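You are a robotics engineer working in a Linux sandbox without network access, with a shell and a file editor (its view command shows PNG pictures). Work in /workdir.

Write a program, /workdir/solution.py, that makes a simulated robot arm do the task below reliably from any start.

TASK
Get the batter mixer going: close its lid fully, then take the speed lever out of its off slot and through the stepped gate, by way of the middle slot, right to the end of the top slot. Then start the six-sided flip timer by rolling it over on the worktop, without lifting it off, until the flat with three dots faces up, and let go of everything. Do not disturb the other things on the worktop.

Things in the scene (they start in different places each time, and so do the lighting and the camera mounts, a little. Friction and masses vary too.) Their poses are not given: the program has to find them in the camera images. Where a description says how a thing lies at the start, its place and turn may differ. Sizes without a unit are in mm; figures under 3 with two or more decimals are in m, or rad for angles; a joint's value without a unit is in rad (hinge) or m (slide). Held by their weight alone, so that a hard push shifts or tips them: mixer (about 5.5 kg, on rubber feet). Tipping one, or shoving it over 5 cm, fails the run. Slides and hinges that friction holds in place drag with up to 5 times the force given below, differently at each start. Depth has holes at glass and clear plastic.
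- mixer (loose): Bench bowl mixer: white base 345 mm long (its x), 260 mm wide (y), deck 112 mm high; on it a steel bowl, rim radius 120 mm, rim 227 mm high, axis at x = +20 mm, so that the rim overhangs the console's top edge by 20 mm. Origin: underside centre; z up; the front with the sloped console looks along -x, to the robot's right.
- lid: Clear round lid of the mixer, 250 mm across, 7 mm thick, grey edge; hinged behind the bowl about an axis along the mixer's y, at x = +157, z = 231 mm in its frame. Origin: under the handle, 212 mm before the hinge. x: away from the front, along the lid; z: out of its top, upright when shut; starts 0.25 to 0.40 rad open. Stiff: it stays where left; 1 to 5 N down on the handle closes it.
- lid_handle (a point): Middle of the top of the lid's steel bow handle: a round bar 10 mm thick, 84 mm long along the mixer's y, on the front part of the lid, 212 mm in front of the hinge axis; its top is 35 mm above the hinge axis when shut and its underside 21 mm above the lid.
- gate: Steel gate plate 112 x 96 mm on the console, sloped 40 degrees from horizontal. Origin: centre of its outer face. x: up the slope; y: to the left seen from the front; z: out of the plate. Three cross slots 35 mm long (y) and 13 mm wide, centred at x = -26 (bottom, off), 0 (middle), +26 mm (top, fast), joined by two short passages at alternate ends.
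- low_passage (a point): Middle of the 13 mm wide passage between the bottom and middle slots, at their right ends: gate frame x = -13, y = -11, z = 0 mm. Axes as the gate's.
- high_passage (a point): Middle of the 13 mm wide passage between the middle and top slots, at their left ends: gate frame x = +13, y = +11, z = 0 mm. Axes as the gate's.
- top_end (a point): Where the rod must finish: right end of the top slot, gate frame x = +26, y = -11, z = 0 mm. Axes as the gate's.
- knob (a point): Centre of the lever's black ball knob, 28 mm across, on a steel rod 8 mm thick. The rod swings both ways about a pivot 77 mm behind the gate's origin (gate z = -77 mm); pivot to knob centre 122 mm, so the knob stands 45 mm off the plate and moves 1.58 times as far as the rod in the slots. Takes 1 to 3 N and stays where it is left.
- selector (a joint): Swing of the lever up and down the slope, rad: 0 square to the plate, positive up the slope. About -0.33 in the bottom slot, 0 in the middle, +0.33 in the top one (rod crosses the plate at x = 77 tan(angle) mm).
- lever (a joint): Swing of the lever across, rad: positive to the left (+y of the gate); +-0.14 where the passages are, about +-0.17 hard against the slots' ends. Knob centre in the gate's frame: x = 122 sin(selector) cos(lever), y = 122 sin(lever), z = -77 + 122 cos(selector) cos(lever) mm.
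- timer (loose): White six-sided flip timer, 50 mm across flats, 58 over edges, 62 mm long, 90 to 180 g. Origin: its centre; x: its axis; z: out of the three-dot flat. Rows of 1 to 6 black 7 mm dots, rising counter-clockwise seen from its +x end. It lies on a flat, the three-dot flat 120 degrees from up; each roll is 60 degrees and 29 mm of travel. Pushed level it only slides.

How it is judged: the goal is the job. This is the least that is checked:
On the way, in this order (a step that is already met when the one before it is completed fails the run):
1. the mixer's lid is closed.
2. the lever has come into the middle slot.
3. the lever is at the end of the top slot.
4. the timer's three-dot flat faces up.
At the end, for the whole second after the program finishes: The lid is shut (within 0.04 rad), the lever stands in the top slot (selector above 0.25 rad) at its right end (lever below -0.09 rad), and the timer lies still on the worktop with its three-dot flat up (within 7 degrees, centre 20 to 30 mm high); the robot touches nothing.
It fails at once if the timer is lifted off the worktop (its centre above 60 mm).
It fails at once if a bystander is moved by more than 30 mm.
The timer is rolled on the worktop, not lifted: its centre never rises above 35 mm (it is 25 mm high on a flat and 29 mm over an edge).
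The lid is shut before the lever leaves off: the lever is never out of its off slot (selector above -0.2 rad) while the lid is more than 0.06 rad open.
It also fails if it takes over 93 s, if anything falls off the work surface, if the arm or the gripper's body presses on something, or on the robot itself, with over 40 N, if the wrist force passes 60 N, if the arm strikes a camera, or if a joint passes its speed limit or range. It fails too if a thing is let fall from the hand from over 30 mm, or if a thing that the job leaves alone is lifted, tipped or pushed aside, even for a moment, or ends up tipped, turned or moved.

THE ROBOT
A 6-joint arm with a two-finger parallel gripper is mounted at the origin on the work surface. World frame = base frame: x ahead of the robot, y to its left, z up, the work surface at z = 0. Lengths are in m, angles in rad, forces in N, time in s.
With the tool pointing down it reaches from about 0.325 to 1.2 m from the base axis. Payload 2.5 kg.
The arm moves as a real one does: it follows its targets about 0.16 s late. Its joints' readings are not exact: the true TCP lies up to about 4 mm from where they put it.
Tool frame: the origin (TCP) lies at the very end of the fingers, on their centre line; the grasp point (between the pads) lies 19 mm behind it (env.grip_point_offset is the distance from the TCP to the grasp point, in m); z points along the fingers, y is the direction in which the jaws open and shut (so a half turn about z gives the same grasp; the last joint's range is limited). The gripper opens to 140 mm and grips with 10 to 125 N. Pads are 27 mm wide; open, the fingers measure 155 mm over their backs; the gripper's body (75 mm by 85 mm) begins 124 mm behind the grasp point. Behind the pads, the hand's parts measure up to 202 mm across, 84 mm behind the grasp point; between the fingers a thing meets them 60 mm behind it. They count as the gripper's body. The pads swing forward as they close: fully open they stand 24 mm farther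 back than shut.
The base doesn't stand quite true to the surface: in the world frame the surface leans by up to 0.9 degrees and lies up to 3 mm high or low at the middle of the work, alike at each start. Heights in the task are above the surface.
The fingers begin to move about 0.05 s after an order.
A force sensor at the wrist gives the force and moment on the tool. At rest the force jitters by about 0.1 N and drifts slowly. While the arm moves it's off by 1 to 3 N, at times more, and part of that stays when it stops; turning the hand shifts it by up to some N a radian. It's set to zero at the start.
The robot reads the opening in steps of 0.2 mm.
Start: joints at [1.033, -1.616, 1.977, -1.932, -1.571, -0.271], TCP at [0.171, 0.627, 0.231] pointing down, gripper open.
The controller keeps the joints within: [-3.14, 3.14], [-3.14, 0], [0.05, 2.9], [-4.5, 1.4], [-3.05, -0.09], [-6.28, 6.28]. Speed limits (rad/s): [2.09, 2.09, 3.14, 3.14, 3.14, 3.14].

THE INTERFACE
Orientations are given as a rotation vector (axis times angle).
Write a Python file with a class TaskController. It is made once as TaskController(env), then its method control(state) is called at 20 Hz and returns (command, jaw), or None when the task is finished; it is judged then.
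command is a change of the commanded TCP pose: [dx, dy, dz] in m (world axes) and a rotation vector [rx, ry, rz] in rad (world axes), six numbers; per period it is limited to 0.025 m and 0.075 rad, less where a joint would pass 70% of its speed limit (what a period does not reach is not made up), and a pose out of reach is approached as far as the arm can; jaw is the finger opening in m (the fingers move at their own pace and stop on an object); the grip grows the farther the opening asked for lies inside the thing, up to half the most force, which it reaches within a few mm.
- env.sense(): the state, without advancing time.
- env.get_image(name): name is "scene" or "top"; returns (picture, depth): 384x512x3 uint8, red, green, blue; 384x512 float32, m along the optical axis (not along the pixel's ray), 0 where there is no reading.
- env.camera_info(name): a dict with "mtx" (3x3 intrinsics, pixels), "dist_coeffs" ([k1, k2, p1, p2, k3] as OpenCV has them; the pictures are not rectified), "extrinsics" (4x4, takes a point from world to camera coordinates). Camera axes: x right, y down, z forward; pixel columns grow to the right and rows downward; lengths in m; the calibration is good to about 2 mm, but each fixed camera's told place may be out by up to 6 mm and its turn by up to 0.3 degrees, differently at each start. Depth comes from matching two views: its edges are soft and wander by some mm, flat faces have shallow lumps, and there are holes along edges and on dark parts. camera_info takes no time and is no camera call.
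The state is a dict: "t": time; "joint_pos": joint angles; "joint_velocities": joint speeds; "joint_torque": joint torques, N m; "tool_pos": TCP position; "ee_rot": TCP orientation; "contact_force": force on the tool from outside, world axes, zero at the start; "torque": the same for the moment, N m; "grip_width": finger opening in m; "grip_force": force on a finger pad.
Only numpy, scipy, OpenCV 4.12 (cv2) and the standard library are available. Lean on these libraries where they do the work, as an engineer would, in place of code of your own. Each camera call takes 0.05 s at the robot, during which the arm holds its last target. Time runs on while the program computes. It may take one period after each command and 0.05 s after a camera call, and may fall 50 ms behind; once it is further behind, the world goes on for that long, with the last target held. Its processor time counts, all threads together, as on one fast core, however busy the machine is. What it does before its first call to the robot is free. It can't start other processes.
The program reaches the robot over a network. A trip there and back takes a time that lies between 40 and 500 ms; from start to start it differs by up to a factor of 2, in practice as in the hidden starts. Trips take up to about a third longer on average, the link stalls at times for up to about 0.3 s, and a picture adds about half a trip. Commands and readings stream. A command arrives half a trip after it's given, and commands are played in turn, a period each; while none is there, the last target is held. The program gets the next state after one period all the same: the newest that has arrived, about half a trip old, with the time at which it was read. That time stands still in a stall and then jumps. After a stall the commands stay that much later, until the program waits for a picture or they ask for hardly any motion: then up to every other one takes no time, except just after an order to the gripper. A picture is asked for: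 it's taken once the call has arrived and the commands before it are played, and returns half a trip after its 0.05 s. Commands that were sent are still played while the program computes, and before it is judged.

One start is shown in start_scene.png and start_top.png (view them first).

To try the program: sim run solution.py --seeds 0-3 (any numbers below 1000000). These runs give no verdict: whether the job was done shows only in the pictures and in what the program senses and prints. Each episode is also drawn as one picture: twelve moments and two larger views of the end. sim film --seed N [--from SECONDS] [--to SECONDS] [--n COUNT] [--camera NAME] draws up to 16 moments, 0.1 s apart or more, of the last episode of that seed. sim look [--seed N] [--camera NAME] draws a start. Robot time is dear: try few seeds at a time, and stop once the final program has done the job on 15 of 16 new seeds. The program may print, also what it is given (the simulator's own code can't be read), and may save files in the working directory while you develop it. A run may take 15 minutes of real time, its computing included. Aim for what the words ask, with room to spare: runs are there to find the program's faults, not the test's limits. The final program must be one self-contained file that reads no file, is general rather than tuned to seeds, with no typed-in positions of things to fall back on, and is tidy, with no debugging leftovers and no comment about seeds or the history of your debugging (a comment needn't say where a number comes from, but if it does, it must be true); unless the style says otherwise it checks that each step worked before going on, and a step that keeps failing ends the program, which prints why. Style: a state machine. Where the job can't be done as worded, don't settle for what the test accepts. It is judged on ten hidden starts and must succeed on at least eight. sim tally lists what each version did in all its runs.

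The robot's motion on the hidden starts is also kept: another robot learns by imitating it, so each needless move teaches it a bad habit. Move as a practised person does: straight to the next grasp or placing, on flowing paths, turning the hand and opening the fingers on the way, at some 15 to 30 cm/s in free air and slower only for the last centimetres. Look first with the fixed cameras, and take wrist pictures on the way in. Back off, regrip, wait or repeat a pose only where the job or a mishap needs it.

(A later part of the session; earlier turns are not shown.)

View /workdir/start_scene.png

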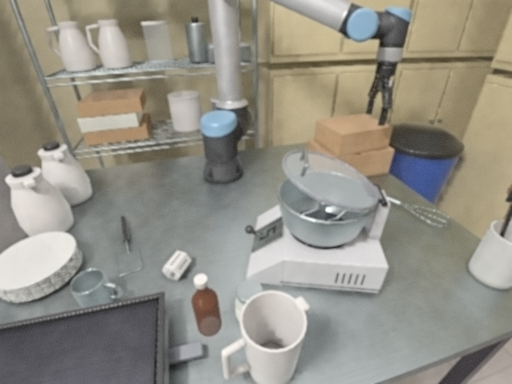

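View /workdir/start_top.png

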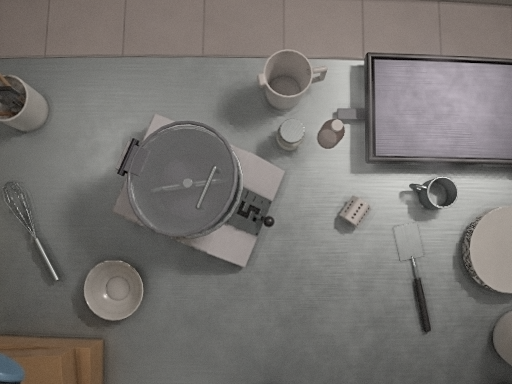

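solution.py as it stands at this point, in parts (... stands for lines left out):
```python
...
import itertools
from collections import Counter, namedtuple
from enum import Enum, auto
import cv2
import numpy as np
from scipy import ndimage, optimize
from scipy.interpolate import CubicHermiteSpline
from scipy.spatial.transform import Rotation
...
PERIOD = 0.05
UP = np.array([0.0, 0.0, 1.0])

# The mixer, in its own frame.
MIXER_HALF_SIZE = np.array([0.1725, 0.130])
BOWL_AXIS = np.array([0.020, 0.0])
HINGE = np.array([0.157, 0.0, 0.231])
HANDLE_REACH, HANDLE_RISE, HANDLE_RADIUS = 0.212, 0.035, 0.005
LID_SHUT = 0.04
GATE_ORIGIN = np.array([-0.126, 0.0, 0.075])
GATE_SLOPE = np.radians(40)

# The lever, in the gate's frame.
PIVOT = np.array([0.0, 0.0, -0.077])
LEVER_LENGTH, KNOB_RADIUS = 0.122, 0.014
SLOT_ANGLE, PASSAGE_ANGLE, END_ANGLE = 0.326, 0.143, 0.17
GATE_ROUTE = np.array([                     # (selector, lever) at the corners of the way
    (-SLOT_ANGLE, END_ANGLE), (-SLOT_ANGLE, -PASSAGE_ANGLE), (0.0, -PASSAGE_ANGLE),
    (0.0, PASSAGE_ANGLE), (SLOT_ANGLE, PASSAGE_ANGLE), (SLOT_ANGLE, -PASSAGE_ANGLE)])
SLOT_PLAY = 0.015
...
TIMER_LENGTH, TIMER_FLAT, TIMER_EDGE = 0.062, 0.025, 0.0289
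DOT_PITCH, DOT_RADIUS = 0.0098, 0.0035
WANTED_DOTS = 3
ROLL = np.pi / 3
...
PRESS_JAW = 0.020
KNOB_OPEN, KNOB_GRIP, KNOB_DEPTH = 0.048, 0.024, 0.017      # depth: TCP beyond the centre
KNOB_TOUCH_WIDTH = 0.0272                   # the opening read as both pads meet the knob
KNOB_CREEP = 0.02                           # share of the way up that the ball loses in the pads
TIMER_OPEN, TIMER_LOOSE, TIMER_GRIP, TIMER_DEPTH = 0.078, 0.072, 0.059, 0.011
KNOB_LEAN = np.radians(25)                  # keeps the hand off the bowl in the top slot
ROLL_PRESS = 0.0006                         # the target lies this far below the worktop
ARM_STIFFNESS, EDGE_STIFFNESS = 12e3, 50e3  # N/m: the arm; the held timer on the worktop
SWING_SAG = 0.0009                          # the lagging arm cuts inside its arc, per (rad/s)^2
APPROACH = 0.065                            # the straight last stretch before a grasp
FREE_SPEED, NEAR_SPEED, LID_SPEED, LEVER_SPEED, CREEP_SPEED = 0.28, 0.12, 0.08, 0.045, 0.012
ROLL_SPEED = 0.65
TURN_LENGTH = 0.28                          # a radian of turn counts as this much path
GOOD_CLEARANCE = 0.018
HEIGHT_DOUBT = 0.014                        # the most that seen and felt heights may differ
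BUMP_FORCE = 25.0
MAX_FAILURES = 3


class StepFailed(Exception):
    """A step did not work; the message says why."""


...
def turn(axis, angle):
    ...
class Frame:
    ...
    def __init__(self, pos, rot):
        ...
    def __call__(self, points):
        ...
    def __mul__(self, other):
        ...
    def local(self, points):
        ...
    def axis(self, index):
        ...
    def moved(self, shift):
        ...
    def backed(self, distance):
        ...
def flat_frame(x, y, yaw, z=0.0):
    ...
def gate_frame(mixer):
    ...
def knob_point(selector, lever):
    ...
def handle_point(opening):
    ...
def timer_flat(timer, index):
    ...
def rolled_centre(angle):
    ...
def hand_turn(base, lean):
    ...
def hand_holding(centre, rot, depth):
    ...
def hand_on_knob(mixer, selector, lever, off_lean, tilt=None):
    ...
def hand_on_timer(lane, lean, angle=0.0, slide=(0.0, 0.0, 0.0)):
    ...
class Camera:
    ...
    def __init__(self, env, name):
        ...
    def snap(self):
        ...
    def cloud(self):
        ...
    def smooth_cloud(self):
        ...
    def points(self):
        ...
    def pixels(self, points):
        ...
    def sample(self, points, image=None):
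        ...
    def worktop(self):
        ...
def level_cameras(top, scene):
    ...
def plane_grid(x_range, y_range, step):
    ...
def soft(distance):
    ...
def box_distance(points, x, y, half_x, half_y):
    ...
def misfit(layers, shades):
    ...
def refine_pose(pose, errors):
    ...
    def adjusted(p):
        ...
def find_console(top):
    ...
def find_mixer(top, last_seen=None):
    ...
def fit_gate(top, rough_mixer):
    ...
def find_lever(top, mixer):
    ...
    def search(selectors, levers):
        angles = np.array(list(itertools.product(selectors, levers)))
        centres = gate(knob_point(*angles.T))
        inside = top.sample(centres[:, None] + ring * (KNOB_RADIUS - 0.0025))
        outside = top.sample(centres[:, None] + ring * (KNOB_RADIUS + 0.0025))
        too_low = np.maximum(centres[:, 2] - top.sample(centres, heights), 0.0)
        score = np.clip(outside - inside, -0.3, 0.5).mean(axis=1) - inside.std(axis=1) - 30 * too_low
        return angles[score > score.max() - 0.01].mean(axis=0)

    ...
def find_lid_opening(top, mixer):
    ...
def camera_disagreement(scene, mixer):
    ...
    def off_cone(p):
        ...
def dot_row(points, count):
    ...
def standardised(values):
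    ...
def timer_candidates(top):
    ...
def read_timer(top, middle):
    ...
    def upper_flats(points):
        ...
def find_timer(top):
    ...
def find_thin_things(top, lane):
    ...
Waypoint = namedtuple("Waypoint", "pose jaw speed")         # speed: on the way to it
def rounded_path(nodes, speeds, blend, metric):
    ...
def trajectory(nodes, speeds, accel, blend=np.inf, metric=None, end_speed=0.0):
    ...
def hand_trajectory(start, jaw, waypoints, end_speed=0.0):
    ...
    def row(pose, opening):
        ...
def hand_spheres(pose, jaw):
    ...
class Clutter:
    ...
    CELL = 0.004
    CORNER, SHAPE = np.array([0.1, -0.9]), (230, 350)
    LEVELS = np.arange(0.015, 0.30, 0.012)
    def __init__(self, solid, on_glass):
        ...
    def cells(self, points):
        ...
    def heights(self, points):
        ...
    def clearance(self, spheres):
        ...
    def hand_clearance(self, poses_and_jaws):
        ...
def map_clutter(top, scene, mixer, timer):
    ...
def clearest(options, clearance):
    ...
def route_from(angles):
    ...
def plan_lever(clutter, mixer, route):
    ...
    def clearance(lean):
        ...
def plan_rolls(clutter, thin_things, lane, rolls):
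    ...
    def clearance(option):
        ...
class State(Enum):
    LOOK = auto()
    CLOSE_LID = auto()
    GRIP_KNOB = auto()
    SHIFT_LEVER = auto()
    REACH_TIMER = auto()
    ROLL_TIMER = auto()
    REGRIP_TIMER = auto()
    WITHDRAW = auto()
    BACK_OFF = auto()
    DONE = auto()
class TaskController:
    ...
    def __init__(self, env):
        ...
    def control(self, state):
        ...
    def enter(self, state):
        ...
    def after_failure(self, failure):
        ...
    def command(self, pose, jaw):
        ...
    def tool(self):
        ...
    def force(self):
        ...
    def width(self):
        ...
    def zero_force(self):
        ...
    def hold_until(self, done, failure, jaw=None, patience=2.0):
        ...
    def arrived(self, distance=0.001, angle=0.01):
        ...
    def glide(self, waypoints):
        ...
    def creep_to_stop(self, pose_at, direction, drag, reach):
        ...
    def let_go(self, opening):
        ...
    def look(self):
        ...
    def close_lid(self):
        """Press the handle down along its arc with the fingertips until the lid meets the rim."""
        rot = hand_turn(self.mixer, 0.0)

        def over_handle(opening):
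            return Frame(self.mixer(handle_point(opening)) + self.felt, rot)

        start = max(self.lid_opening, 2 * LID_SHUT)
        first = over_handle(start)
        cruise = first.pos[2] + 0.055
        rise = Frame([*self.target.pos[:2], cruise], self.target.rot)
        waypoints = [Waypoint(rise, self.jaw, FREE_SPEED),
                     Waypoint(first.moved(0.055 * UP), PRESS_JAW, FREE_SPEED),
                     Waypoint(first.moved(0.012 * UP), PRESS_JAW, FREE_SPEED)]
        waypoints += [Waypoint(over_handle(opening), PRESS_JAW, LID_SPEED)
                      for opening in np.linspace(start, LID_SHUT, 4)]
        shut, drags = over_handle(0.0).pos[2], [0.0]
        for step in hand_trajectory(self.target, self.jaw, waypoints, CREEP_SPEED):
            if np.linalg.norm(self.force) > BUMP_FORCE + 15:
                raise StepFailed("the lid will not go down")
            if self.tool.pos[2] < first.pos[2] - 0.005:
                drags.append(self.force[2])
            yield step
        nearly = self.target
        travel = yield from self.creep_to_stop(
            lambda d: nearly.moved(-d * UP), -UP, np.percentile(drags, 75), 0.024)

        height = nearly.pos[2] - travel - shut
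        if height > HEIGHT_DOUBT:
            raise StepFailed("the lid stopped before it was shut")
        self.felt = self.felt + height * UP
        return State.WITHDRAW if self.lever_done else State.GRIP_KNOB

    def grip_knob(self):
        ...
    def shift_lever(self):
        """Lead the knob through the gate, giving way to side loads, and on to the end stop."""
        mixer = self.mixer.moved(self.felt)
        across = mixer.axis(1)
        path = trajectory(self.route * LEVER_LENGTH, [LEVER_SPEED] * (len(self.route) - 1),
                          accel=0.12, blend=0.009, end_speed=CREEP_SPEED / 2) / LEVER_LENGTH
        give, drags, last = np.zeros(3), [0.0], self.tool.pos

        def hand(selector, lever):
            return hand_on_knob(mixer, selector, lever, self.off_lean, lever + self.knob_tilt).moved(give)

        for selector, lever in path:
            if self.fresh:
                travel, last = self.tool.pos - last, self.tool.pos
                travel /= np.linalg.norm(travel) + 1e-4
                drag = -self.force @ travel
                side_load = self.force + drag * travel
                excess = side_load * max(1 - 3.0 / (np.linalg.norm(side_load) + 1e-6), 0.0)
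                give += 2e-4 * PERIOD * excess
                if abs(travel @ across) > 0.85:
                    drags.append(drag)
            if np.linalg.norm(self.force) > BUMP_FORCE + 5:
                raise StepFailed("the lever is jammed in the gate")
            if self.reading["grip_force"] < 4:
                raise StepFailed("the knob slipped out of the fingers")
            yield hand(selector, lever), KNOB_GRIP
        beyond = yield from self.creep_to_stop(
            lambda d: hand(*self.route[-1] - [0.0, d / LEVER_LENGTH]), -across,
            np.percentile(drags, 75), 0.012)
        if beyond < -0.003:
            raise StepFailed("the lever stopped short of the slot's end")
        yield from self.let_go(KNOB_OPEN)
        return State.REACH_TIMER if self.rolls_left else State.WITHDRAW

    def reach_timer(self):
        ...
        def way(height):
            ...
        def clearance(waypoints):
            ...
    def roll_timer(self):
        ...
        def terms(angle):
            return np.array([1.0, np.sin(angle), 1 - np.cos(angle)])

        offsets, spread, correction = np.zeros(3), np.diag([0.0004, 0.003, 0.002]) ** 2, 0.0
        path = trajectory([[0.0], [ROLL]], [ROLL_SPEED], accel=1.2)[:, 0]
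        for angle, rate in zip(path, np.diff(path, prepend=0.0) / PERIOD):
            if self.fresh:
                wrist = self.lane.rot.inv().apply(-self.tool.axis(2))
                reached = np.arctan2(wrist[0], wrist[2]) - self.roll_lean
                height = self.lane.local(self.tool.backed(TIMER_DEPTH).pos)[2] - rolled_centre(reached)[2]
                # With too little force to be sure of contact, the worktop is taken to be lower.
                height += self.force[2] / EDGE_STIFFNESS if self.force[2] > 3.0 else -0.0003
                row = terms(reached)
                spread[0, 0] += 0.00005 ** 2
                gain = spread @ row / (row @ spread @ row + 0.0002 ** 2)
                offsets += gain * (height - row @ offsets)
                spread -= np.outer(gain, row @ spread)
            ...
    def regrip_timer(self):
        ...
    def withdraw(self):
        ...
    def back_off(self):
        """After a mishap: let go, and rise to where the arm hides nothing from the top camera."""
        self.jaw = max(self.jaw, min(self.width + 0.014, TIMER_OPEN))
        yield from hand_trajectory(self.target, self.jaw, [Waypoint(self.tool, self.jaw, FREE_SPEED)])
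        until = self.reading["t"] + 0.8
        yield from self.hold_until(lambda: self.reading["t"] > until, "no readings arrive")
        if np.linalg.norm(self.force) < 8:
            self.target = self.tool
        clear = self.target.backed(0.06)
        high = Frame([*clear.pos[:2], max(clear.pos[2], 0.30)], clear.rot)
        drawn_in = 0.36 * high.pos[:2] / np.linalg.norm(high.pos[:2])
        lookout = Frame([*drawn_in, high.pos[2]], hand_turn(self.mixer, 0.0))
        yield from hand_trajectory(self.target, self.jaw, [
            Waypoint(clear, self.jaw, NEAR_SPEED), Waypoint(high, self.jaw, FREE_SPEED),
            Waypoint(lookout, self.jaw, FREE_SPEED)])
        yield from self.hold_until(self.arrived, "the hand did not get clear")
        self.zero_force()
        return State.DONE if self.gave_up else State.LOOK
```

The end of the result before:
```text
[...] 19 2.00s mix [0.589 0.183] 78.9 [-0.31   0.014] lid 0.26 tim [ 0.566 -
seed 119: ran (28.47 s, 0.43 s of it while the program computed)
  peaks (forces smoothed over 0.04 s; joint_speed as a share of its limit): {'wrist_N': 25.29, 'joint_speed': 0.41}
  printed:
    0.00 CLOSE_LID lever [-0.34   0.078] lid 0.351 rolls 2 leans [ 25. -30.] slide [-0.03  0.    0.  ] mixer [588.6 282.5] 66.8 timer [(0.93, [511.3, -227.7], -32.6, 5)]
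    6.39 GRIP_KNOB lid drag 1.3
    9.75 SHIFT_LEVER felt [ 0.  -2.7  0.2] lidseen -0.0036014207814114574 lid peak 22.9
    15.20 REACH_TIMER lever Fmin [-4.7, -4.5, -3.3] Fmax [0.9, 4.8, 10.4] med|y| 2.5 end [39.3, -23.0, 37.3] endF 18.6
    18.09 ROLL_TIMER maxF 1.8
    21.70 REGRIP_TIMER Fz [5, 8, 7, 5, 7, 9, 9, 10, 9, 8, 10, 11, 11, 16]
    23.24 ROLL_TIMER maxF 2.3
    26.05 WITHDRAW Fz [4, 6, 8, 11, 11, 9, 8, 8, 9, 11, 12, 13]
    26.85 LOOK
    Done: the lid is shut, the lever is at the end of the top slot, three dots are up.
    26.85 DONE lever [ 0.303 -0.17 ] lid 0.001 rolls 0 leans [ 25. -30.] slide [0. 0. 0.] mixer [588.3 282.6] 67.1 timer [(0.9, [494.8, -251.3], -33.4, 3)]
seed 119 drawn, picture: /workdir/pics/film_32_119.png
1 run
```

```bash
cd /workdir; python3 - <<'E'
s=open('solution.py').read()
def rep(a,b):
    global s
    assert s.count(a)==1,(s.count(a),a)
    s=s.replace(a,b)
rep("np.maximum(centres[:, 2] - top.sample","np.maximum(centres[:, 2] - 0.005 - top.sample")
rep('''            if np.linalg.norm(self.force) > BUMP_FORCE + 5:
''','''            # Sideways, a jam shows only as a modest rise: the mixer slides before long.
            dragging_mixer = len(drags) > 12 and min(drags[-3:]) > max(np.median(drags[:8]) + 9, 13)
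            if dragging_mixer or np.linalg.norm(self.force) > BUMP_FORCE + 5:
''')
rep("max(clear.pos[2], 0.30)]","max(clear.pos[2], 0.38)]")
open('solution.py','w').write(s)
E
cat > inject.py <<'E'

_Dev=TaskController
class TaskController(_Dev):
    n1=n2=0
    def shift_lever(s):
        if not s.n1:
            s.n1=1; s.route[2:,1]*=[1,.35,.35,1]
        return (yield from super().shift_lever())
    def roll_timer(s):
        if not s.n2: s.n2=1; s.rolls_left=1
        return (yield from super().roll_timer())
E
cat solution.py devtail.py inject.py > inj.py; sim run inj.py --seeds 5-5
```

```text
seed 5: ran (41.99 s, 0.59 s of it while the program computed)
  peaks (forces smoothed over 0.04 s; joint_speed as a share of its limit): {'wrist_N': 25.18, 'joint_speed': 0.4}
  printed:
    0.00 CLOSE_LID lever [-0.33   0.057] lid 0.260 rolls 2 leans [ 25. -30.] slide [0. 0. 0.] mixer [564.8 341.6] 74.8 timer [(0.92, [482.6, -234.9], 5.9, 5)]
    5.51 GRIP_KNOB lid drag 1.6
    8.81 SHIFT_LEVER felt [-0.  -0.4  3.4] lidseen -0.00579908418797373 lid peak 24.1
    SHIFT_LEVER failed: no stop was felt where there should be one
    14.91 BACK_OFF lever Fmin [-23.9, -2.8, -10.9] Fmax [-0.6, 4.6, 6.9] med|y| 2.0 end [35.9, -26.2, 33.5] endF 2.7
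    18.86 LOOK
    18.86 GRIP_KNOB lever [ 0.07  -0.146] lid 0.001 rolls 2 leans [ 25. -30.] slide [0. 0. 0.] mixer [581.6 359.9] 73.7 timer [(0.91, [482.6, -234.9], 6.0, 5)]
    22.44 SHIFT_LEVER felt [ 0.  -0.2  3.4] lidseen 0.001146889125270903 lid peak 1.0
    26.54 REACH_TIMER lever Fmin [-6.6, -1.8, -6.6] Fmax [3.8, 2.8, 12.0] med|y| 1.6 end [38.6, -21.4, 36.9] endF 13.3
    29.79 ROLL_TIMER maxF 2.5
    32.85 WITHDRAW Fz [6, 7, 5, 9, 12, 10, 9, 8, 8, 9, 11, 14]
    33.65 LOOK
    33.65 REACH_TIMER lever [ 0.345 -0.183] lid 0.006 rolls 1 leans [ 25. -30.] slide [-0.015  0.     0.   ] mixer [576.9 362.2] 76.1 timer [(0.89, [482.1, -264.2], 4.6, 4)]
    36.28 ROLL_TIMER maxF 3.1
    39.54 WITHDRAW Fz [6, 7, 7, 4, 5, 12, 11, 10, 9, 8, 9, 11, 14]
    40.33 LOOK
    Done: the lid is shut, the lever is at the end of the top slot, three dots are up.
    40.33 DONE lever [ 0.348 -0.186] lid 0.001 rolls 0 leans [ 25. -30.] slide [0. 0. 0.] mixer [576.6 362.2] 76.2 timer [(0.8, [479.9, -278.9], 3.9, 3)]
seed 5 drawn, picture: /workdir/pics/film_33_5.png
1 run
```

```bash
cd /workdir; python3 - <<'E'
s=open('solution.py').read()
def rep(a,b):
    global s
    assert s.count(a)==1,(s.count(a),a)
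    s=s.replace(a,b)
rep('''            # Sideways, a jam shows only as a modest rise: the mixer slides before long.
            dragging_mixer = len(drags) > 12 and min(drags[-3:]) > max(np.median(drags[:8]) + 9, 13)
            if dragging_mixer or np.linalg.norm(self.force) > BUMP_FORCE + 5:
''','''            # A jam shows only as a modest force, for the mixer soon slides, above all sideways.
            sideways_jam = len(drags) > 12 and min(drags[-3:]) > max(np.median(drags[:8]) + 9, 13)
            if sideways_jam or drag > JAM_FORCE or np.linalg.norm(self.force) > CRUSH_FORCE:
''')
rep("give, drags, last = np.zeros(3), [0.0], self.tool.pos","give, drag, drags, last = np.zeros(3), 0.0, [0.0], self.tool.pos")
rep("BUMP_FORCE = 25.0\n","JAM_FORCE, BUMP_FORCE, CRUSH_FORCE = 18.0, 25.0, 40.0\n")
s=s.replace("BUMP_FORCE + 15","CRUSH_FORCE")
rep("LID_SHUT = 0.04","LID_SHUT, LID_NEARLY_SHUT = 0.025, 0.04")
rep("2 * LID_SHUT","2 * LID_NEARLY_SHUT")
rep("np.linspace(start, LID_SHUT, 4)","np.linspace(start, LID_NEARLY_SHUT, 4)")
open('solution.py','w').write(s)
E
awk 'length>100{print FILENAME": "FNR": "length}' solution.py; sed -n '1,70p;440,1000p' solution.py
```

```text
solution.py: 345: 101
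solution.py: 421: 101
solution.py: 460: 102
solution.py: 491: 104
solution.py: 492: 105
solution.py: 522: 102
solution.py: 523: 103
solution.py: 565: 113
solution.py: 596: 102
solution.py: 629: 103
solution.py: 659: 105
solution.py: 661: 101
solution.py: 800: 102
solution.py: 837: 113
solution.py: 848: 103
solution.py: 895: 103
solution.py: 917: 103
solution.py: 936: 106
solution.py: 971: 102
solution.py: 973: 108
solution.py: 980: 101
solution.py: 995: 105
solution.py: 999: 112
solution.py: 1012: 106
solution.py: 1024: 112
solution.py: 1030: 103
solution.py: 1039: 108
solution.py: 1050: 102
"""Close a mixer's lid, take its speed lever through the gate, and roll a flip timer to three.

The controller is a state machine; see TaskController.  All planning is done in the bench
frame, which is the world frame levelled on the worktop.  Units are m, rad, N and s.
"""
import itertools
from collections import Counter, namedtuple
from enum import Enum, auto

import cv2
import numpy as np
from scipy import ndimage, optimize
from scipy.interpolate import CubicHermiteSpline
from scipy.spatial.transform import Rotation

cv2.setNumThreads(1)

PERIOD = 0.05
UP = np.array([0.0, 0.0, 1.0])

# The mixer, in its own frame.
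MIXER_HALF_SIZE = np.array([0.1725, 0.130])
BOWL_AXIS = np.array([0.020, 0.0])
HINGE = np.array([0.157, 0.0, 0.231])
HANDLE_REACH, HANDLE_RISE, HANDLE_RADIUS = 0.212, 0.035, 0.005
LID_SHUT, LID_NEARLY_SHUT = 0.025, 0.04
GATE_ORIGIN = np.array([-0.126, 0.0, 0.075])
GATE_SLOPE = np.radians(40)

# The lever, in the gate's frame.
PIVOT = np.array([0.0, 0.0, -0.077])
LEVER_LENGTH, KNOB_RADIUS = 0.122, 0.014
SLOT_ANGLE, PASSAGE_ANGLE, END_ANGLE = 0.326, 0.143, 0.17
GATE_ROUTE = np.array([                     # (selector, lever) at the corners of the way
    (-SLOT_ANGLE, END_ANGLE), (-SLOT_ANGLE, -PASSAGE_ANGLE), (0.0, -PASSAGE_ANGLE),
    (0.0, PASSAGE_ANGLE), (SLOT_ANGLE, PASSAGE_ANGLE), (SLOT_ANGLE, -PASSAGE_ANGLE)])
SLOT_PLAY = 0.015

# The timer.
TIMER_LENGTH, TIMER_FLAT, TIMER_EDGE = 0.062, 0.025, 0.0289
DOT_PITCH, DOT_RADIUS = 0.0098, 0.0035
WANTED_DOTS = 3
ROLL = np.pi / 3

# How the hand works them.
PRESS_JAW = 0.020
KNOB_OPEN, KNOB_GRIP, KNOB_DEPTH = 0.048, 0.024, 0.017      # depth: TCP beyond the centre
KNOB_TOUCH_WIDTH = 0.0272                   # the opening read as both pads meet the knob
KNOB_CREEP = 0.02                           # share of the way up that the ball loses in the pads
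TIMER_OPEN, TIMER_LOOSE, TIMER_GRIP, TIMER_DEPTH = 0.078, 0.072, 0.059, 0.011
KNOB_LEAN = np.radians(25)                  # keeps the hand off the bowl in the top slot
ROLL_PRESS = 0.0006                         # the target lies this far below the worktop
ARM_STIFFNESS, EDGE_STIFFNESS = 12e3, 50e3  # N/m: the arm; the held timer on the worktop
SWING_SAG = 0.0009                          # the lagging arm cuts inside its arc, per (rad/s)^2
APPROACH = 0.065                            # the straight last stretch before a grasp
FREE_SPEED, NEAR_SPEED, LID_SPEED, LEVER_SPEED, CREEP_SPEED = 0.28, 0.12, 0.08, 0.045, 0.012
ROLL_SPEED = 0.65
TURN_LENGTH = 0.28                          # a radian of turn counts as this much path
GOOD_CLEARANCE = 0.018
HEIGHT_DOUBT = 0.014                        # the most that seen and felt heights may differ
JAM_FORCE, BUMP_FORCE, CRUSH_FORCE = 18.0, 25.0, 40.0
MAX_FAILURES = 3


class StepFailed(Exception):
    """A step did not work; the message says why."""


# ---------------------------------------------------------------------------------- geometry

    return score.max() / len(indices), pose, count


def find_timer(top):
    """The timer's pose, and the number of dots on top."""
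    readings = [read_timer(top, middle) for middle in timer_candidates(top)]
    match, pose, count = max(readings, key=lambda reading: reading[0], default=(0.0, None, 0))
    if match < 0.5:
        raise StepFailed("the timer is not in view")
    return pose, count


def find_thin_things(top, lane):
    """Points (in the lane's frame) on the outlines of things too thin to show in depth."""
    grid = plane_grid((0.0, 0.140), (-0.110, 0.111), 0.002) - TIMER_FLAT * UP
    view = top.sample(lane(grid))
    bar = np.zeros((17, 17), np.float32)
    bar[8] = 1.0
    lines = np.zeros_like(view)
    for angle in np.radians(np.arange(0, 180, 10)):
        kernel = cv2.warpAffine(bar, cv2.getRotationMatrix2D((8, 8), np.degrees(angle), 1), bar.shape)
        along = cv2.filter2D(view, -1, kernel / kernel.sum())
        across = 2 * np.array([np.cos(angle), np.sin(angle)])
        sides = [ndimage.shift(along, sign * across, order=1, mode="nearest") for sign in (1, -1)]
        darker = np.minimum(*sides) - along
        grain = cv2.blur(np.maximum(darker, 0), (21, 21))
        lines = np.maximum(lines, darker - 2 * grain)
    beyond_timer = (grid[..., 0] > 0.052) | (abs(grid[..., 1]) > 0.052)
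    labels, _ = ndimage.label((lines > 0.03) & beyond_timer, np.ones((3, 3)))
    return grid[(labels > 0) & (np.bincount(labels.ravel())[labels] >= 40)]


# ---------------------------------------------------------------------------------- planning

Waypoint = namedtuple("Waypoint", "pose jaw speed")         # speed: on the way to it


def rounded_path(nodes, speeds, blend, metric):
    """Dense points along a polyline with rounded corners, and the speed limit at each."""
    share = np.linspace(0, 1, 17)[1:, None]
    points, limits = [nodes[:1]], [speeds[:1]]
    for i in range(1, len(nodes)):
        start, corner = points[-1][-1], nodes[i]
        if i + 1 == len(nodes):
            points.append(start + share * (corner - start))
            limits.append(np.full(len(share), speeds[i - 1]))
            break
        before, after = (
            corner + leg * min(blend / (np.linalg.norm(leg[:metric]) + 1e-9), 0.5)
            for leg in (nodes[i - 1] - corner, nodes[i + 1] - corner))
        points.append(start + share * (before - start))
        points.append((1 - share) ** 2 * before + 2 * share * (1 - share) * corner + share ** 2 * after)
        limits += [np.full(len(share), speeds[i - 1]), np.linspace(speeds[i - 1], speeds[i], len(share))]
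    points, limits = np.vstack(points), np.concatenate(limits)
    distinct = np.r_[True, np.linalg.norm(np.diff(points[:, :metric], axis=0), axis=1) > 1e-7]
    return points[distinct], limits[distinct]


def trajectory(nodes, speeds, accel, blend=np.inf, metric=None, end_speed=0.0):
    """One point a period along the rounded polyline.  Its first `metric` columns are lengths."""
    points, limits = rounded_path(np.array(nodes, float), np.array(speeds, float), blend, metric)
    if len(points) < 3:
        return points[-1:]
    steps = np.diff(points[:, :metric], axis=0)
    lengths = np.linalg.norm(steps, axis=1)
    bends = np.linalg.norm(np.diff(steps / lengths[:, None], axis=0), axis=1)
    curvature = 2 * bends / (lengths[1:] + lengths[:-1])
    speed = np.r_[0.0, np.minimum(limits[1:-1], np.sqrt(accel / (curvature + 1e-9))), end_speed]
    gain = 2 * accel * np.r_[0.0, np.cumsum(lengths)]
    speed = np.sqrt((speed ** 2 + abs(gain[:, None] - gain)).min(axis=1))
    times = np.r_[0.0, np.cumsum(2 * lengths / (speed[1:] + speed[:-1]))]
    ticks = np.linspace(0, times[-1], int(times[-1] / PERIOD) + 2)[1:]
    distance = CubicHermiteSpline(times, gain, 2 * accel * speed)(ticks)
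    return np.array([np.interp(distance, gain, column) for column in points.T]).T


def hand_trajectory(start, jaw, waypoints, end_speed=0.0):
    """(pose, jaw) for each period of a flowing move by way of the waypoints."""
    def row(pose, opening):
        return np.r_[pose.pos, TURN_LENGTH * (pose.rot * start.rot.inv()).as_rotvec(), opening]

    nodes = [row(start, jaw)] + [row(point.pose, point.jaw) for point in waypoints]
    rows = trajectory(nodes, [point.speed for point in waypoints], 0.6, metric=6, end_speed=end_speed)
    return [(Frame(r[:3], Rotation.from_rotvec(r[3:6] / TURN_LENGTH) * start.rot), r[6]) for r in rows]


def hand_spheres(pose, jaw):
    """Rows of (x, y, z, radius) that cover the fingers, the gripper and the wrist."""
    half = jaw / 2
    knuckle = max(half + 0.021, 0.054)
    finger = [(half, 0.020, 0.013), (half + 0.002, 0.045, 0.013), (half + 0.010, 0.068, 0.014),
              (knuckle, 0.090, 0.015), (knuckle, 0.115, 0.015), (0.054, 0.140, 0.016),
              (0.052, 0.168, 0.017), (0.025, 0.120, 0.020)]
    local = np.array([(0.0, side * y, -back, r) for y, back, r in finger for side in (-1, 1)]
                     + [(0.0, 0.0, -back, 0.048) for back in (0.18, 0.22, 0.26, 0.30)]
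                     + [(0.0, 0.0, -0.36, 0.07)])
    spheres = np.c_[pose(local[:, :3]), local[:, 3]]
    wrist = spheres[-1, :3]
    heading = np.arctan2(wrist[1], wrist[0]) - np.arcsin(min(0.174 / np.hypot(*wrist[:2]), 1.0))
    sideways = np.array([-np.sin(heading), np.cos(heading), 0.0])
    inward = np.cross(pose.axis(2), sideways)
    inward *= -np.sign(inward @ wrist) / np.linalg.norm(inward)
    housings = [np.r_[wrist + 0.12 * inward - d * sideways, 0.065] for d in (0.0, 0.07, 0.14)]
    return np.vstack([spheres, housings])


class Clutter:
    """The things on the worktop, as columns under the points seen on them."""

    CELL = 0.004
    CORNER, SHAPE = np.array([0.1, -0.9]), (230, 350)
    LEVELS = np.arange(0.015, 0.30, 0.012)

    def __init__(self, solid, on_glass):
        # Of a glass bottle only the cap shows; the body below it is wider.
        disc = cv2.getStructuringElement(cv2.MORPH_ELLIPSE, (7, 7))
        heights = np.maximum(self.heights(solid), cv2.dilate(self.heights(on_glass), disc) - 0.025)
        free = [(heights < level - 0.006).astype(np.uint8) for level in self.LEVELS]
        self.room = self.CELL * np.dstack([cv2.distanceTransform(f, cv2.DIST_L2, 5) for f in free])

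    def cells(self, points):
        cells = ((points[:, :2] - self.CORNER) / self.CELL).astype(int)
        return tuple(np.clip(cells, 0, np.subtract(self.SHAPE, 1)).T)

    def heights(self, points):
        inside = (points[:, :2] > self.CORNER) & (points[:, :2] < self.CORNER + self.CELL * np.array(self.SHAPE))
        points = points[inside.all(axis=1)]
        heights = np.zeros(self.SHAPE, np.float32)
        np.maximum.at(heights, self.cells(points), points[:, 2].astype(np.float32))
        return heights

    def clearance(self, spheres):
        """The least gap between the spheres and the clutter, up to GOOD_CLEARANCE."""
        above = np.maximum(spheres[:, 2:3] - self.LEVELS, 0)
        gaps = np.hypot(self.room[self.cells(spheres)], above).min(axis=1) - spheres[:, 3]
        return min(gaps.min(), GOOD_CLEARANCE)

    def hand_clearance(self, poses_and_jaws):
        return self.clearance(np.vstack([hand_spheres(*item) for item in poses_and_jaws]))


def map_clutter(top, scene, mixer, timer):
    """Two maps of all but the timer: one with the mixer and one without it."""
    cloud = top.cloud()
    raised = cv2.medianBlur(np.nan_to_num(cloud[..., 2]).astype(np.float32), 3) > 0.015
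    raised &= top.depth > 0
    glass = cv2.morphologyEx((top.depth == 0).astype(np.uint8), cv2.MORPH_OPEN, np.ones((5, 5)))
    glass = cv2.dilate(glass, np.ones((7, 7))) > 0
    smooth = cv2.morphologyEx(scene.depth, cv2.MORPH_GRADIENT, np.ones((3, 3))) < 0.02
    side_view = scene.cloud()[smooth & (scene.depth > 0)]
    points = np.vstack([cloud[raised], side_view])
    on_glass = np.r_[glass[raised], np.zeros(len(side_view), bool)] & (points[:, 2] > 0.12)

    on_timer = (abs(timer.local(points)) < [0.046, 0.046, 0.04]).all(axis=1)
    on_robot = (np.hypot(*points[:, :2].T) < 0.22) | (points[:, 2] > 0.36)
    things = (points[:, 2] > 0.015) & ~on_timer & ~on_robot
    others = things & (abs(mixer.local(points)[:, :2]) > MIXER_HALF_SIZE + [0.035, 0.015]).any(axis=1)
    return (Clutter(points[things], points[others & on_glass]),
            Clutter(points[others], points[others & on_glass]))


def clearest(options, clearance):
    """The first option with good clearance, or else the one with the most."""
    best, most = None, -np.inf
    for option in options:
        gap = clearance(option)
        if gap > most + 0.001:
            best, most = option, gap
        if gap >= GOOD_CLEARANCE:
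            break
    return best, most


def route_from(angles):
    """The corners of the way through the gate from the lever's present angles."""
    starts, legs = GATE_ROUTE[:-1], np.diff(GATE_ROUTE, axis=0)
    share = np.clip(((angles - starts) * legs).sum(axis=1) / (legs ** 2).sum(axis=1), 0, 1)
    nearest = starts + share[:, None] * legs
    leg = np.linalg.norm(nearest - angles, axis=1).argmin()
    route = np.vstack([angles, GATE_ROUTE[leg + 1:]])
    route[0, 0] = nearest[leg, 0] + np.clip(angles[0] - nearest[leg, 0], -SLOT_PLAY, SLOT_PLAY)
    route[:, 0] += KNOB_CREEP * (route[:, 0] - route[0, 0])
    return route


def plan_lever(clutter, mixer, route):
    """The hand's lean in the off slot: more upright if something stands before the mixer."""
    def clearance(lean):
        poses = [hand_on_knob(mixer, *corner, lean) for corner in route]
        way_in = [(poses[0].backed(distance), KNOB_OPEN) for distance in (0.0, APPROACH / 2, APPROACH)]
        return clutter.hand_clearance(way_in + [(pose, KNOB_GRIP) for pose in poses])

    return clearest(KNOB_LEAN - np.radians([0, 8, 16, 24]), clearance)


def plan_rolls(clutter, thin_things, lane, rolls):
    """The hand's lean at the start of each roll, and a sidestep if the lane is too tight."""
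    angles = np.linspace(0, ROLL, 7)
    body = np.array([(x, y, 0.0) for x in (-0.016, 0.016) for y in (-0.02, 0.0, 0.02)])

    def clearance(option):
        lean, slide = option
        first = hand_on_timer(lane, lean)
        hands = [(first.backed(distance), TIMER_OPEN) for distance in (0.0, APPROACH / 2, APPROACH)]
        hands += [(hand_on_timer(lane, lean, a, slide), TIMER_LENGTH) for a in angles]
        places = [slide + rolled_centre(ROLL) * (n + 1) for n in range(rolls)]
        for place in places[:-1]:
            there = lane * flat_frame(*place[:2], 0.0)
            hands += [(hand_on_timer(there, lean + a), TIMER_LOOSE) for a in angles]
            hands += [(hand_on_timer(there, lean, a), TIMER_LENGTH) for a in angles]
        hands += [(hands[-1][0].backed(distance), TIMER_OPEN) for distance in (0.0, 0.03, 0.06)]
        timer = np.c_[lane(places[-1] + body), np.full(len(body), 0.013)]
        gaps = [clutter.hand_clearance(hands), clutter.clearance(timer)]
        for place in places:
            footprint = box_distance(thin_things, *place[:2], TIMER_EDGE / 2, TIMER_LENGTH / 2)
            gaps.append(footprint.min(initial=1.0) + 0.008)
        return min(gaps)

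    leans = np.radians([-30, -40, -20, -50, -10])
    slides = [np.array([x, y, 0.0]) for x in (0, -0.015, -0.03) for y in (0, -0.015, 0.015, -0.03, 0.03)]
    options = sorted(itertools.product(leans, slides),
                     key=lambda option: np.linalg.norm(option[1]) + 0.04 * abs(option[0] + ROLL / 2))
< truncated lines 321-356 >
...HDRAW: self.withdraw,
            State.BACK_OFF: self.back_off}
        self.state, self.action = State.LOOK, self.look()
        self.failures, self.visits = Counter(), Counter()
        self.reading, self.fresh = None, True
        self.bench = self.target = self.jaw = None
        self.felt = np.zeros(3)             # from where things are seen to where they are felt
        self.clutter = self.bystanders = None
        self.mixer = self.lid_opening = self.route = self.off_lean = self.knob_tilt = None
        self.lane = self.rolls_left = self.roll_lean = self.slide = None
        self.lever_done = self.gave_up = False
        self.rest_force = np.zeros(3)

    def control(self, state):
        self.fresh = self.reading is None or state["t"] > self.reading["t"]
        self.reading = state
        while self.state is not State.DONE:
            try:
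                return self.command(*next(self.action))
            except StopIteration as finished:
                self.enter(finished.value)
            except StepFailed as failure:
                self.enter(self.after_failure(failure))
        return None

    def enter(self, state):
        self.state = state
        self.action = None if state is State.DONE else self.handlers[state]()

    def after_failure(self, failure):
        self.failures[self.state] += 1
        print(f"{self.state.name} failed: {failure}")
        if self.failures[self.state] >= MAX_FAILURES:
            print(f"Giving up: {self.state.name} keeps failing.")
            if self.state in (State.LOOK, State.BACK_OFF):
                return State.DONE
            self.gave_up = True
        return State.BACK_OFF if self.visits else State.LOOK

    def command(self, pose, jaw):
        shift = pose.pos - self.target.pos
        twist = (pose.rot * self.target.rot.inv()).as_rotvec()
        self.target, self.jaw = pose, jaw
        return np.r_[self.bench.rot.apply(shift), self.bench.rot.apply(twist)], float(jaw)

    # ------------------------------------------------------------------ senses and basic moves

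    @property
    def tool(self):
        rot = self.bench.rot.inv() * Rotation.from_rotvec(self.reading["ee_rot"])
        return Frame(self.bench.local(self.reading["tool_pos"]), rot)

    @property
    def force(self):
        return self.bench.rot.inv().apply(self.reading["contact_force"]) - self.rest_force

    @property
    def width(self):
        return self.reading["grip_width"]

    def zero_force(self):
        self.rest_force = self.rest_force + self.force

    def hold_until(self, done, failure, jaw=None, patience=2.0):
        deadline = self.reading["t"] + patience
        while not done():
            if self.reading["t"] > deadline:
                raise StepFailed(failure)
            yield self.target, self.jaw if jaw is None else jaw

    def arrived(self, distance=0.001, angle=0.01):
        tool = self.tool
        return (np.linalg.norm(tool.pos - self.target.pos) < distance
                and (tool.rot * self.target.rot.inv()).magnitude() < angle)

    def glide(self, waypoints):
        """A move through free air, which stops if the hand bumps into something."""
        start = self.target.pos
        for pose, jaw in hand_trajectory(self.target, self.jaw, waypoints):
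            left_start = np.linalg.norm(self.tool.pos - start) > 0.008
            if left_start and np.linalg.norm(self.force) > BUMP_FORCE:
                raise StepFailed("the hand bumped into something")
            yield pose, jaw

    def creep_to_stop(self, pose_at, direction, drag, reach):
        """Feel along pose_at(distance) for a hard stop, and return the distance to it.

        The target never gets far ahead of the hand, which bounds the force.
        """
        distance, lead = 0.0, 0.003 + drag / ARM_STIFFNESS
        deadline = self.reading["t"] + 5.0
        while True:
            behind = (self.target.pos - self.tool.pos) @ direction
            if -self.force @ direction > drag + (4.0 if behind < lead + 0.002 else 10.0):
                yield pose_at(distance - behind), self.jaw
                return distance - behind
            if distance > reach or self.reading["t"] > deadline:
                raise StepFailed("no stop was felt where there should be one")
            distance += np.clip(lead - behind, 0, CREEP_SPEED * PERIOD)
            yield pose_at(distance), self.jaw

    def let_go(self, opening):
        self.jaw = opening
        yield from self.hold_until(lambda: self.reading["grip_force"] < 3, "the fingers did not open")

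    # ---------------------------------------------------------------------------------- states

    def look(self):
        """Find everything, and go on with the first step that is not done."""
        yield from ()
        self.top.snap()
        if self.bench is None:
            self.scene.snap()
            self.bench = level_cameras(self.top, self.scene)
            self.target, self.jaw = self.tool, self.width
        mixer = find_mixer(self.top, self.mixer)
        timer, dots = find_timer(self.top)
        self.lid_opening = find_lid_opening(self.top, mixer)
        if self.lid_opening is None:
            raise StepFailed("the lid's handle is not in view")
        angles = find_lever(self.top, mixer)

        if self.clutter is None:
            # Each camera is a few mm out; meet in the middle.
            half = camera_disagreement(self.scene, mixer) / 2
            self.top.pose, self.scene.pose = self.top.pose.moved(half), self.scene.pose.moved(-half)
            mixer, timer = mixer.moved(half), timer.moved(half)
            self.clutter, self.bystanders = map_clutter(self.top, self.scene, mixer, timer)

        self.mixer, self.route = mixer, route_from(angles)
        self.lever_done = angles[0] > 0.7 * SLOT_ANGLE and angles[1] < -END_ANGLE + 0.05
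        if not self.lever_done:
            self.off_lean, gap = plan_lever(self.bystanders, mixer, self.route)
            if gap < 0:
                raise StepFailed("there is no room for the hand at the lever")
        flats_away = (WANTED_DOTS - dots + 2) % 6 - 2
        self.rolls_left = abs(flats_away)
        if self.rolls_left:
            self.lane = timer * flat_frame(0.0, 0.0, np.sign(flats_away) * np.pi / 2)
            thin_things = find_thin_things(self.top, self.lane)
            (self.roll_lean, self.slide), gap = plan_rolls(self.clutter, thin_things, self.lane, self.rolls_left)
            if gap < 0:
                raise StepFailed("there is no room to roll the timer")

        if self.lid_opening > LID_SHUT:
            step = State.CLOSE_LID
        elif not self.lever_done:
            step = State.GRIP_KNOB
        elif self.rolls_left:
            step = State.REACH_TIMER
        else:
            print("Done: the lid is shut, the lever is at the end of the top slot, three dots are up.")
            return State.DONE
        self.visits[step] += 1
        if self.visits[step] > MAX_FAILURES:
            print(f"Giving up: {step.name} is still not done after {MAX_FAILURES} tries.")
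            return State.DONE
        return step

    def close_lid(self):
        """Press the handle down along its arc with the fingertips until the lid meets the rim."""
        rot = hand_turn(self.mixer, 0.0)

        def over_handle(opening):
            return Frame(self.mixer(handle_point(opening)) + self.felt, rot)

        start = max(self.lid_opening, 2 * LID_NEARLY_SHUT)
        first = over_handle(start)
        cruise = first.pos[2] + 0.055
        rise = Frame([*self.target.pos[:2], cruise], self.target.rot)
        waypoints = [Waypoint(rise, self.jaw, FREE_SPEED),
                     Waypoint(first.moved(0.055 * UP), PRESS_JAW, FREE_SPEED),
                     Waypoint(first.moved(0.012 * UP), PRESS_JAW, FREE_SPEED)]
        waypoints += [Waypoint(over_handle(opening), PRESS_JAW, LID_SPEED)
                      for opening in np.linspace(start, LID_NEARLY_SHUT, 4)]
        shut, drags = over_handle(0.0).pos[2], [0.0]
        for step in hand_trajectory(self.target, self.jaw, waypoints, CREEP_SPEED):
            if np.linalg.norm(self.force) > CRUSH_FORCE:
                raise StepFailed("the lid will not go down")
            if self.tool.pos[2] < first.pos[2] - 0.005:
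                drags.append(self.force[2])
            yield step
        nearly = self.target
        travel = yield from self.creep_to_stop(
            lambda d: nearly.moved(-d * UP), -UP, np.percentile(drags, 75), 0.024)

        height = nearly.pos[2] - travel - shut
        if height > HEIGHT_DOUBT:
            raise StepFailed("the lid stopped before it was shut")
        self.felt = self.felt + height * UP
        return State.WITHDRAW if self.lever_done else State.GRIP_KNOB

    def grip_knob(self):
        """Take the knob, and note which pad meets it first: that places the gate sideways."""
        mixer = self.mixer.moved(self.felt)
        grasp = hand_on_knob(mixer, *self.route[0], self.off_lean)
        above = grasp.backed(APPROACH)
        level = mixer(handle_point(0.0))[2] + 0.025
        waypoints = [Waypoint(Frame([*above.pos[:2], level - 0.02], grasp.rot), KNOB_OPEN, FREE_SPEED),
                     Waypoint(above, KNOB_OPEN, FREE_SPEED), Waypoint(grasp, KNOB_OPEN, NEAR_SPEED)]
        if self.target.pos[2] < level:
            lift = Frame([*self.target.pos[:2], level], self.target.rot)
            waypoints.insert(0, Waypoint(lift, self.jaw, FREE_SPEED))
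        yield from self.glide(waypoints)
        self.top.snap()                     # while the arm settles: the lid must be shut by now
        if (find_lid_opening(self.top, self.mixer) or 0.0) > LID_SHUT:
            raise StepFailed("the lid is not shut")
        yield from self.hold_until(self.arrived, "the hand did not reach the knob")

        self.zero_force()
        across, free_width, touch_width, push = mixer.axis(1), self.width, None, 0.0
        deadline = self.reading["t"] + 3.0
        while True:
            if touch_width is None and self.reading["grip_force"] < 0.3:
                free_width = self.width
            else:
                touch_width = touch_width or self.width
                push += self.force @ across
            if self.reading["grip_force"] >= 10 or self.reading["t"] > deadline:
                break
            yield self.target, max(min(self.jaw, max(self.jaw - 0.002, self.width - 0.007)), KNOB_GRIP)
        if self.reading["grip_force"] < 10 or abs(self.width - 2 * KNOB_RADIUS) > 0.004:
            raise StepFailed("the knob is not between the pads")

        offset = np.sign(push) * max((free_width + touch_width) / 2 - KNOB_TOUCH_WIDTH, 0.0) / 2
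        self.felt = self.felt + offset * across
        self.knob_tilt = offset / LEVER_LENGTH
        self.route[0, 1] -= self.knob_tilt
        return State.SHIFT_LEVER

    def shift_lever(self):
        """Lead the knob through the gate, giving way to side loads, and on to the end stop."""
        mixer = self.mixer.moved(self.felt)
        across = mixer.axis(1)
        path = trajectory(self.route * LEVER_LENGTH, [LEVER_SPEED] * (len(self.route) - 1),
                          accel=0.12, blend=0.009, end_speed=CREEP_SPEED / 2) / LEVER_LENGTH
        give, drag, drags, last = np.zeros(3), 0.0, [0.0], self.tool.pos

        def hand(selector, lever):
            return hand_on_knob(mixer, selector, lever, self.off_lean, lever + self.knob_tilt).moved(give)

        for selector, lever in path:
            if self.fresh:
                travel, last = self.tool.pos - last, self.tool.pos
                travel /= np.linalg.norm(travel) + 1e-4
                drag = -self.force @ travel
                side_load = self.force + drag * travel
                excess = side_load * max(1 - 3.0 / (np.linalg.norm(side_load) + 1e-6), 0.0)
                give += 2e-4 * PERIOD * excess
                if abs(travel @ across) > 0.85:
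                    drags.append(drag)
            # A jam shows only as a modest force, for the mixer soon slides, above all sideways.
            sideways_jam = len(drags) > 12 and min(drags[-3:]) > max(np.median(drags[:8]) + 9, 13)
            if sideways_jam or drag > JAM_FORCE or np.linalg.norm(self.force) > CRUSH_FORCE:
                raise StepFailed("the lever is jammed in the gate")
            if self.reading["grip_force"] < 4:
                raise StepFailed("the knob slipped out of the fingers")
            yield hand(selector, lever), KNOB_GRIP
        beyond = yield from self.creep_to_stop(
            lambda d: hand(*self.route[-1] - [0.0, d / LEVER_LENGTH]), -across,
            np.percentile(drags, 75), 0.012)
        if beyond < -0.003:
            raise StepFailed("the lever stopped short of the slot's end")
        yield from self.let_go(KNOB_OPEN)
        return State.REACH_TIMER if self.rolls_left else State.WITHDRAW

    def reach_timer(self):
        """Go to the timer's ends by the lowest way that clears the clutter."""
        self.lane = self.lane.moved(self.felt)
        grasp = hand_on_timer(self.lane, self.roll_lean)
        near = grasp.backed(APPROACH)

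        def way(height):
            clear = self.target.backed(max(height - self.target.pos[2], APPROACH))
            way_in = [Waypoint(near, TIMER_OPEN, FREE_SPEED), Waypoint(grasp, TIMER_OPEN, NEAR_SPEED)]
            if height > near.pos[2]:
                way_in.insert(0, Waypoint(Frame([*near.pos[:2], height], near.rot), TIMER_OPEN, FREE_SPEED))
            return [Waypoint(clear, self.jaw, FREE_SPEED)] + way_in

        def clearance(waypoints):
            steps = hand_trajectory(self.target, self.jaw, waypoints)[::3]
            return self.clutter.hand_clearance(
                [(pose, jaw) for pose, jaw in steps
                 if min(np.linalg.norm(pose.pos - end.pos) for end in (self.target, grasp)) > 0.045])

        waypoints, gap = clearest(map(way, (0.0, 0.12, 0.16, 0.20, 0.25)), clearance)
        if gap < 0:
            raise StepFailed("there is no clear way to the timer")
        yield from self.glide(waypoints)
        return State.ROLL_TIMER

    def roll_timer(self):
        """Grip the timer's ends and tip it over one edge, pressing it lightly on the worktop.

        The grasp is a few mm off the timer's axis, so the height that keeps the edge on the
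        worktop is not quite the planned one.  A Kalman filter learns the difference as
        level + along * sin(angle) + up * (1 - cos(angle)) from where the hand really goes.
        """
        yield from self.hold_until(lambda: self.arrived(0.005, 0.05), "the hand did not reach the timer")
        self.zero_force()
        while self.jaw > TIMER_GRIP:
            yield self.target, max(self.jaw - 0.004, TIMER_GRIP)
        yield from self.hold_until(lambda: self.reading["grip_force"] > 20, "the timer is not between the pads")
        if abs(self.width - TIMER_LENGTH) > 0.004:
```

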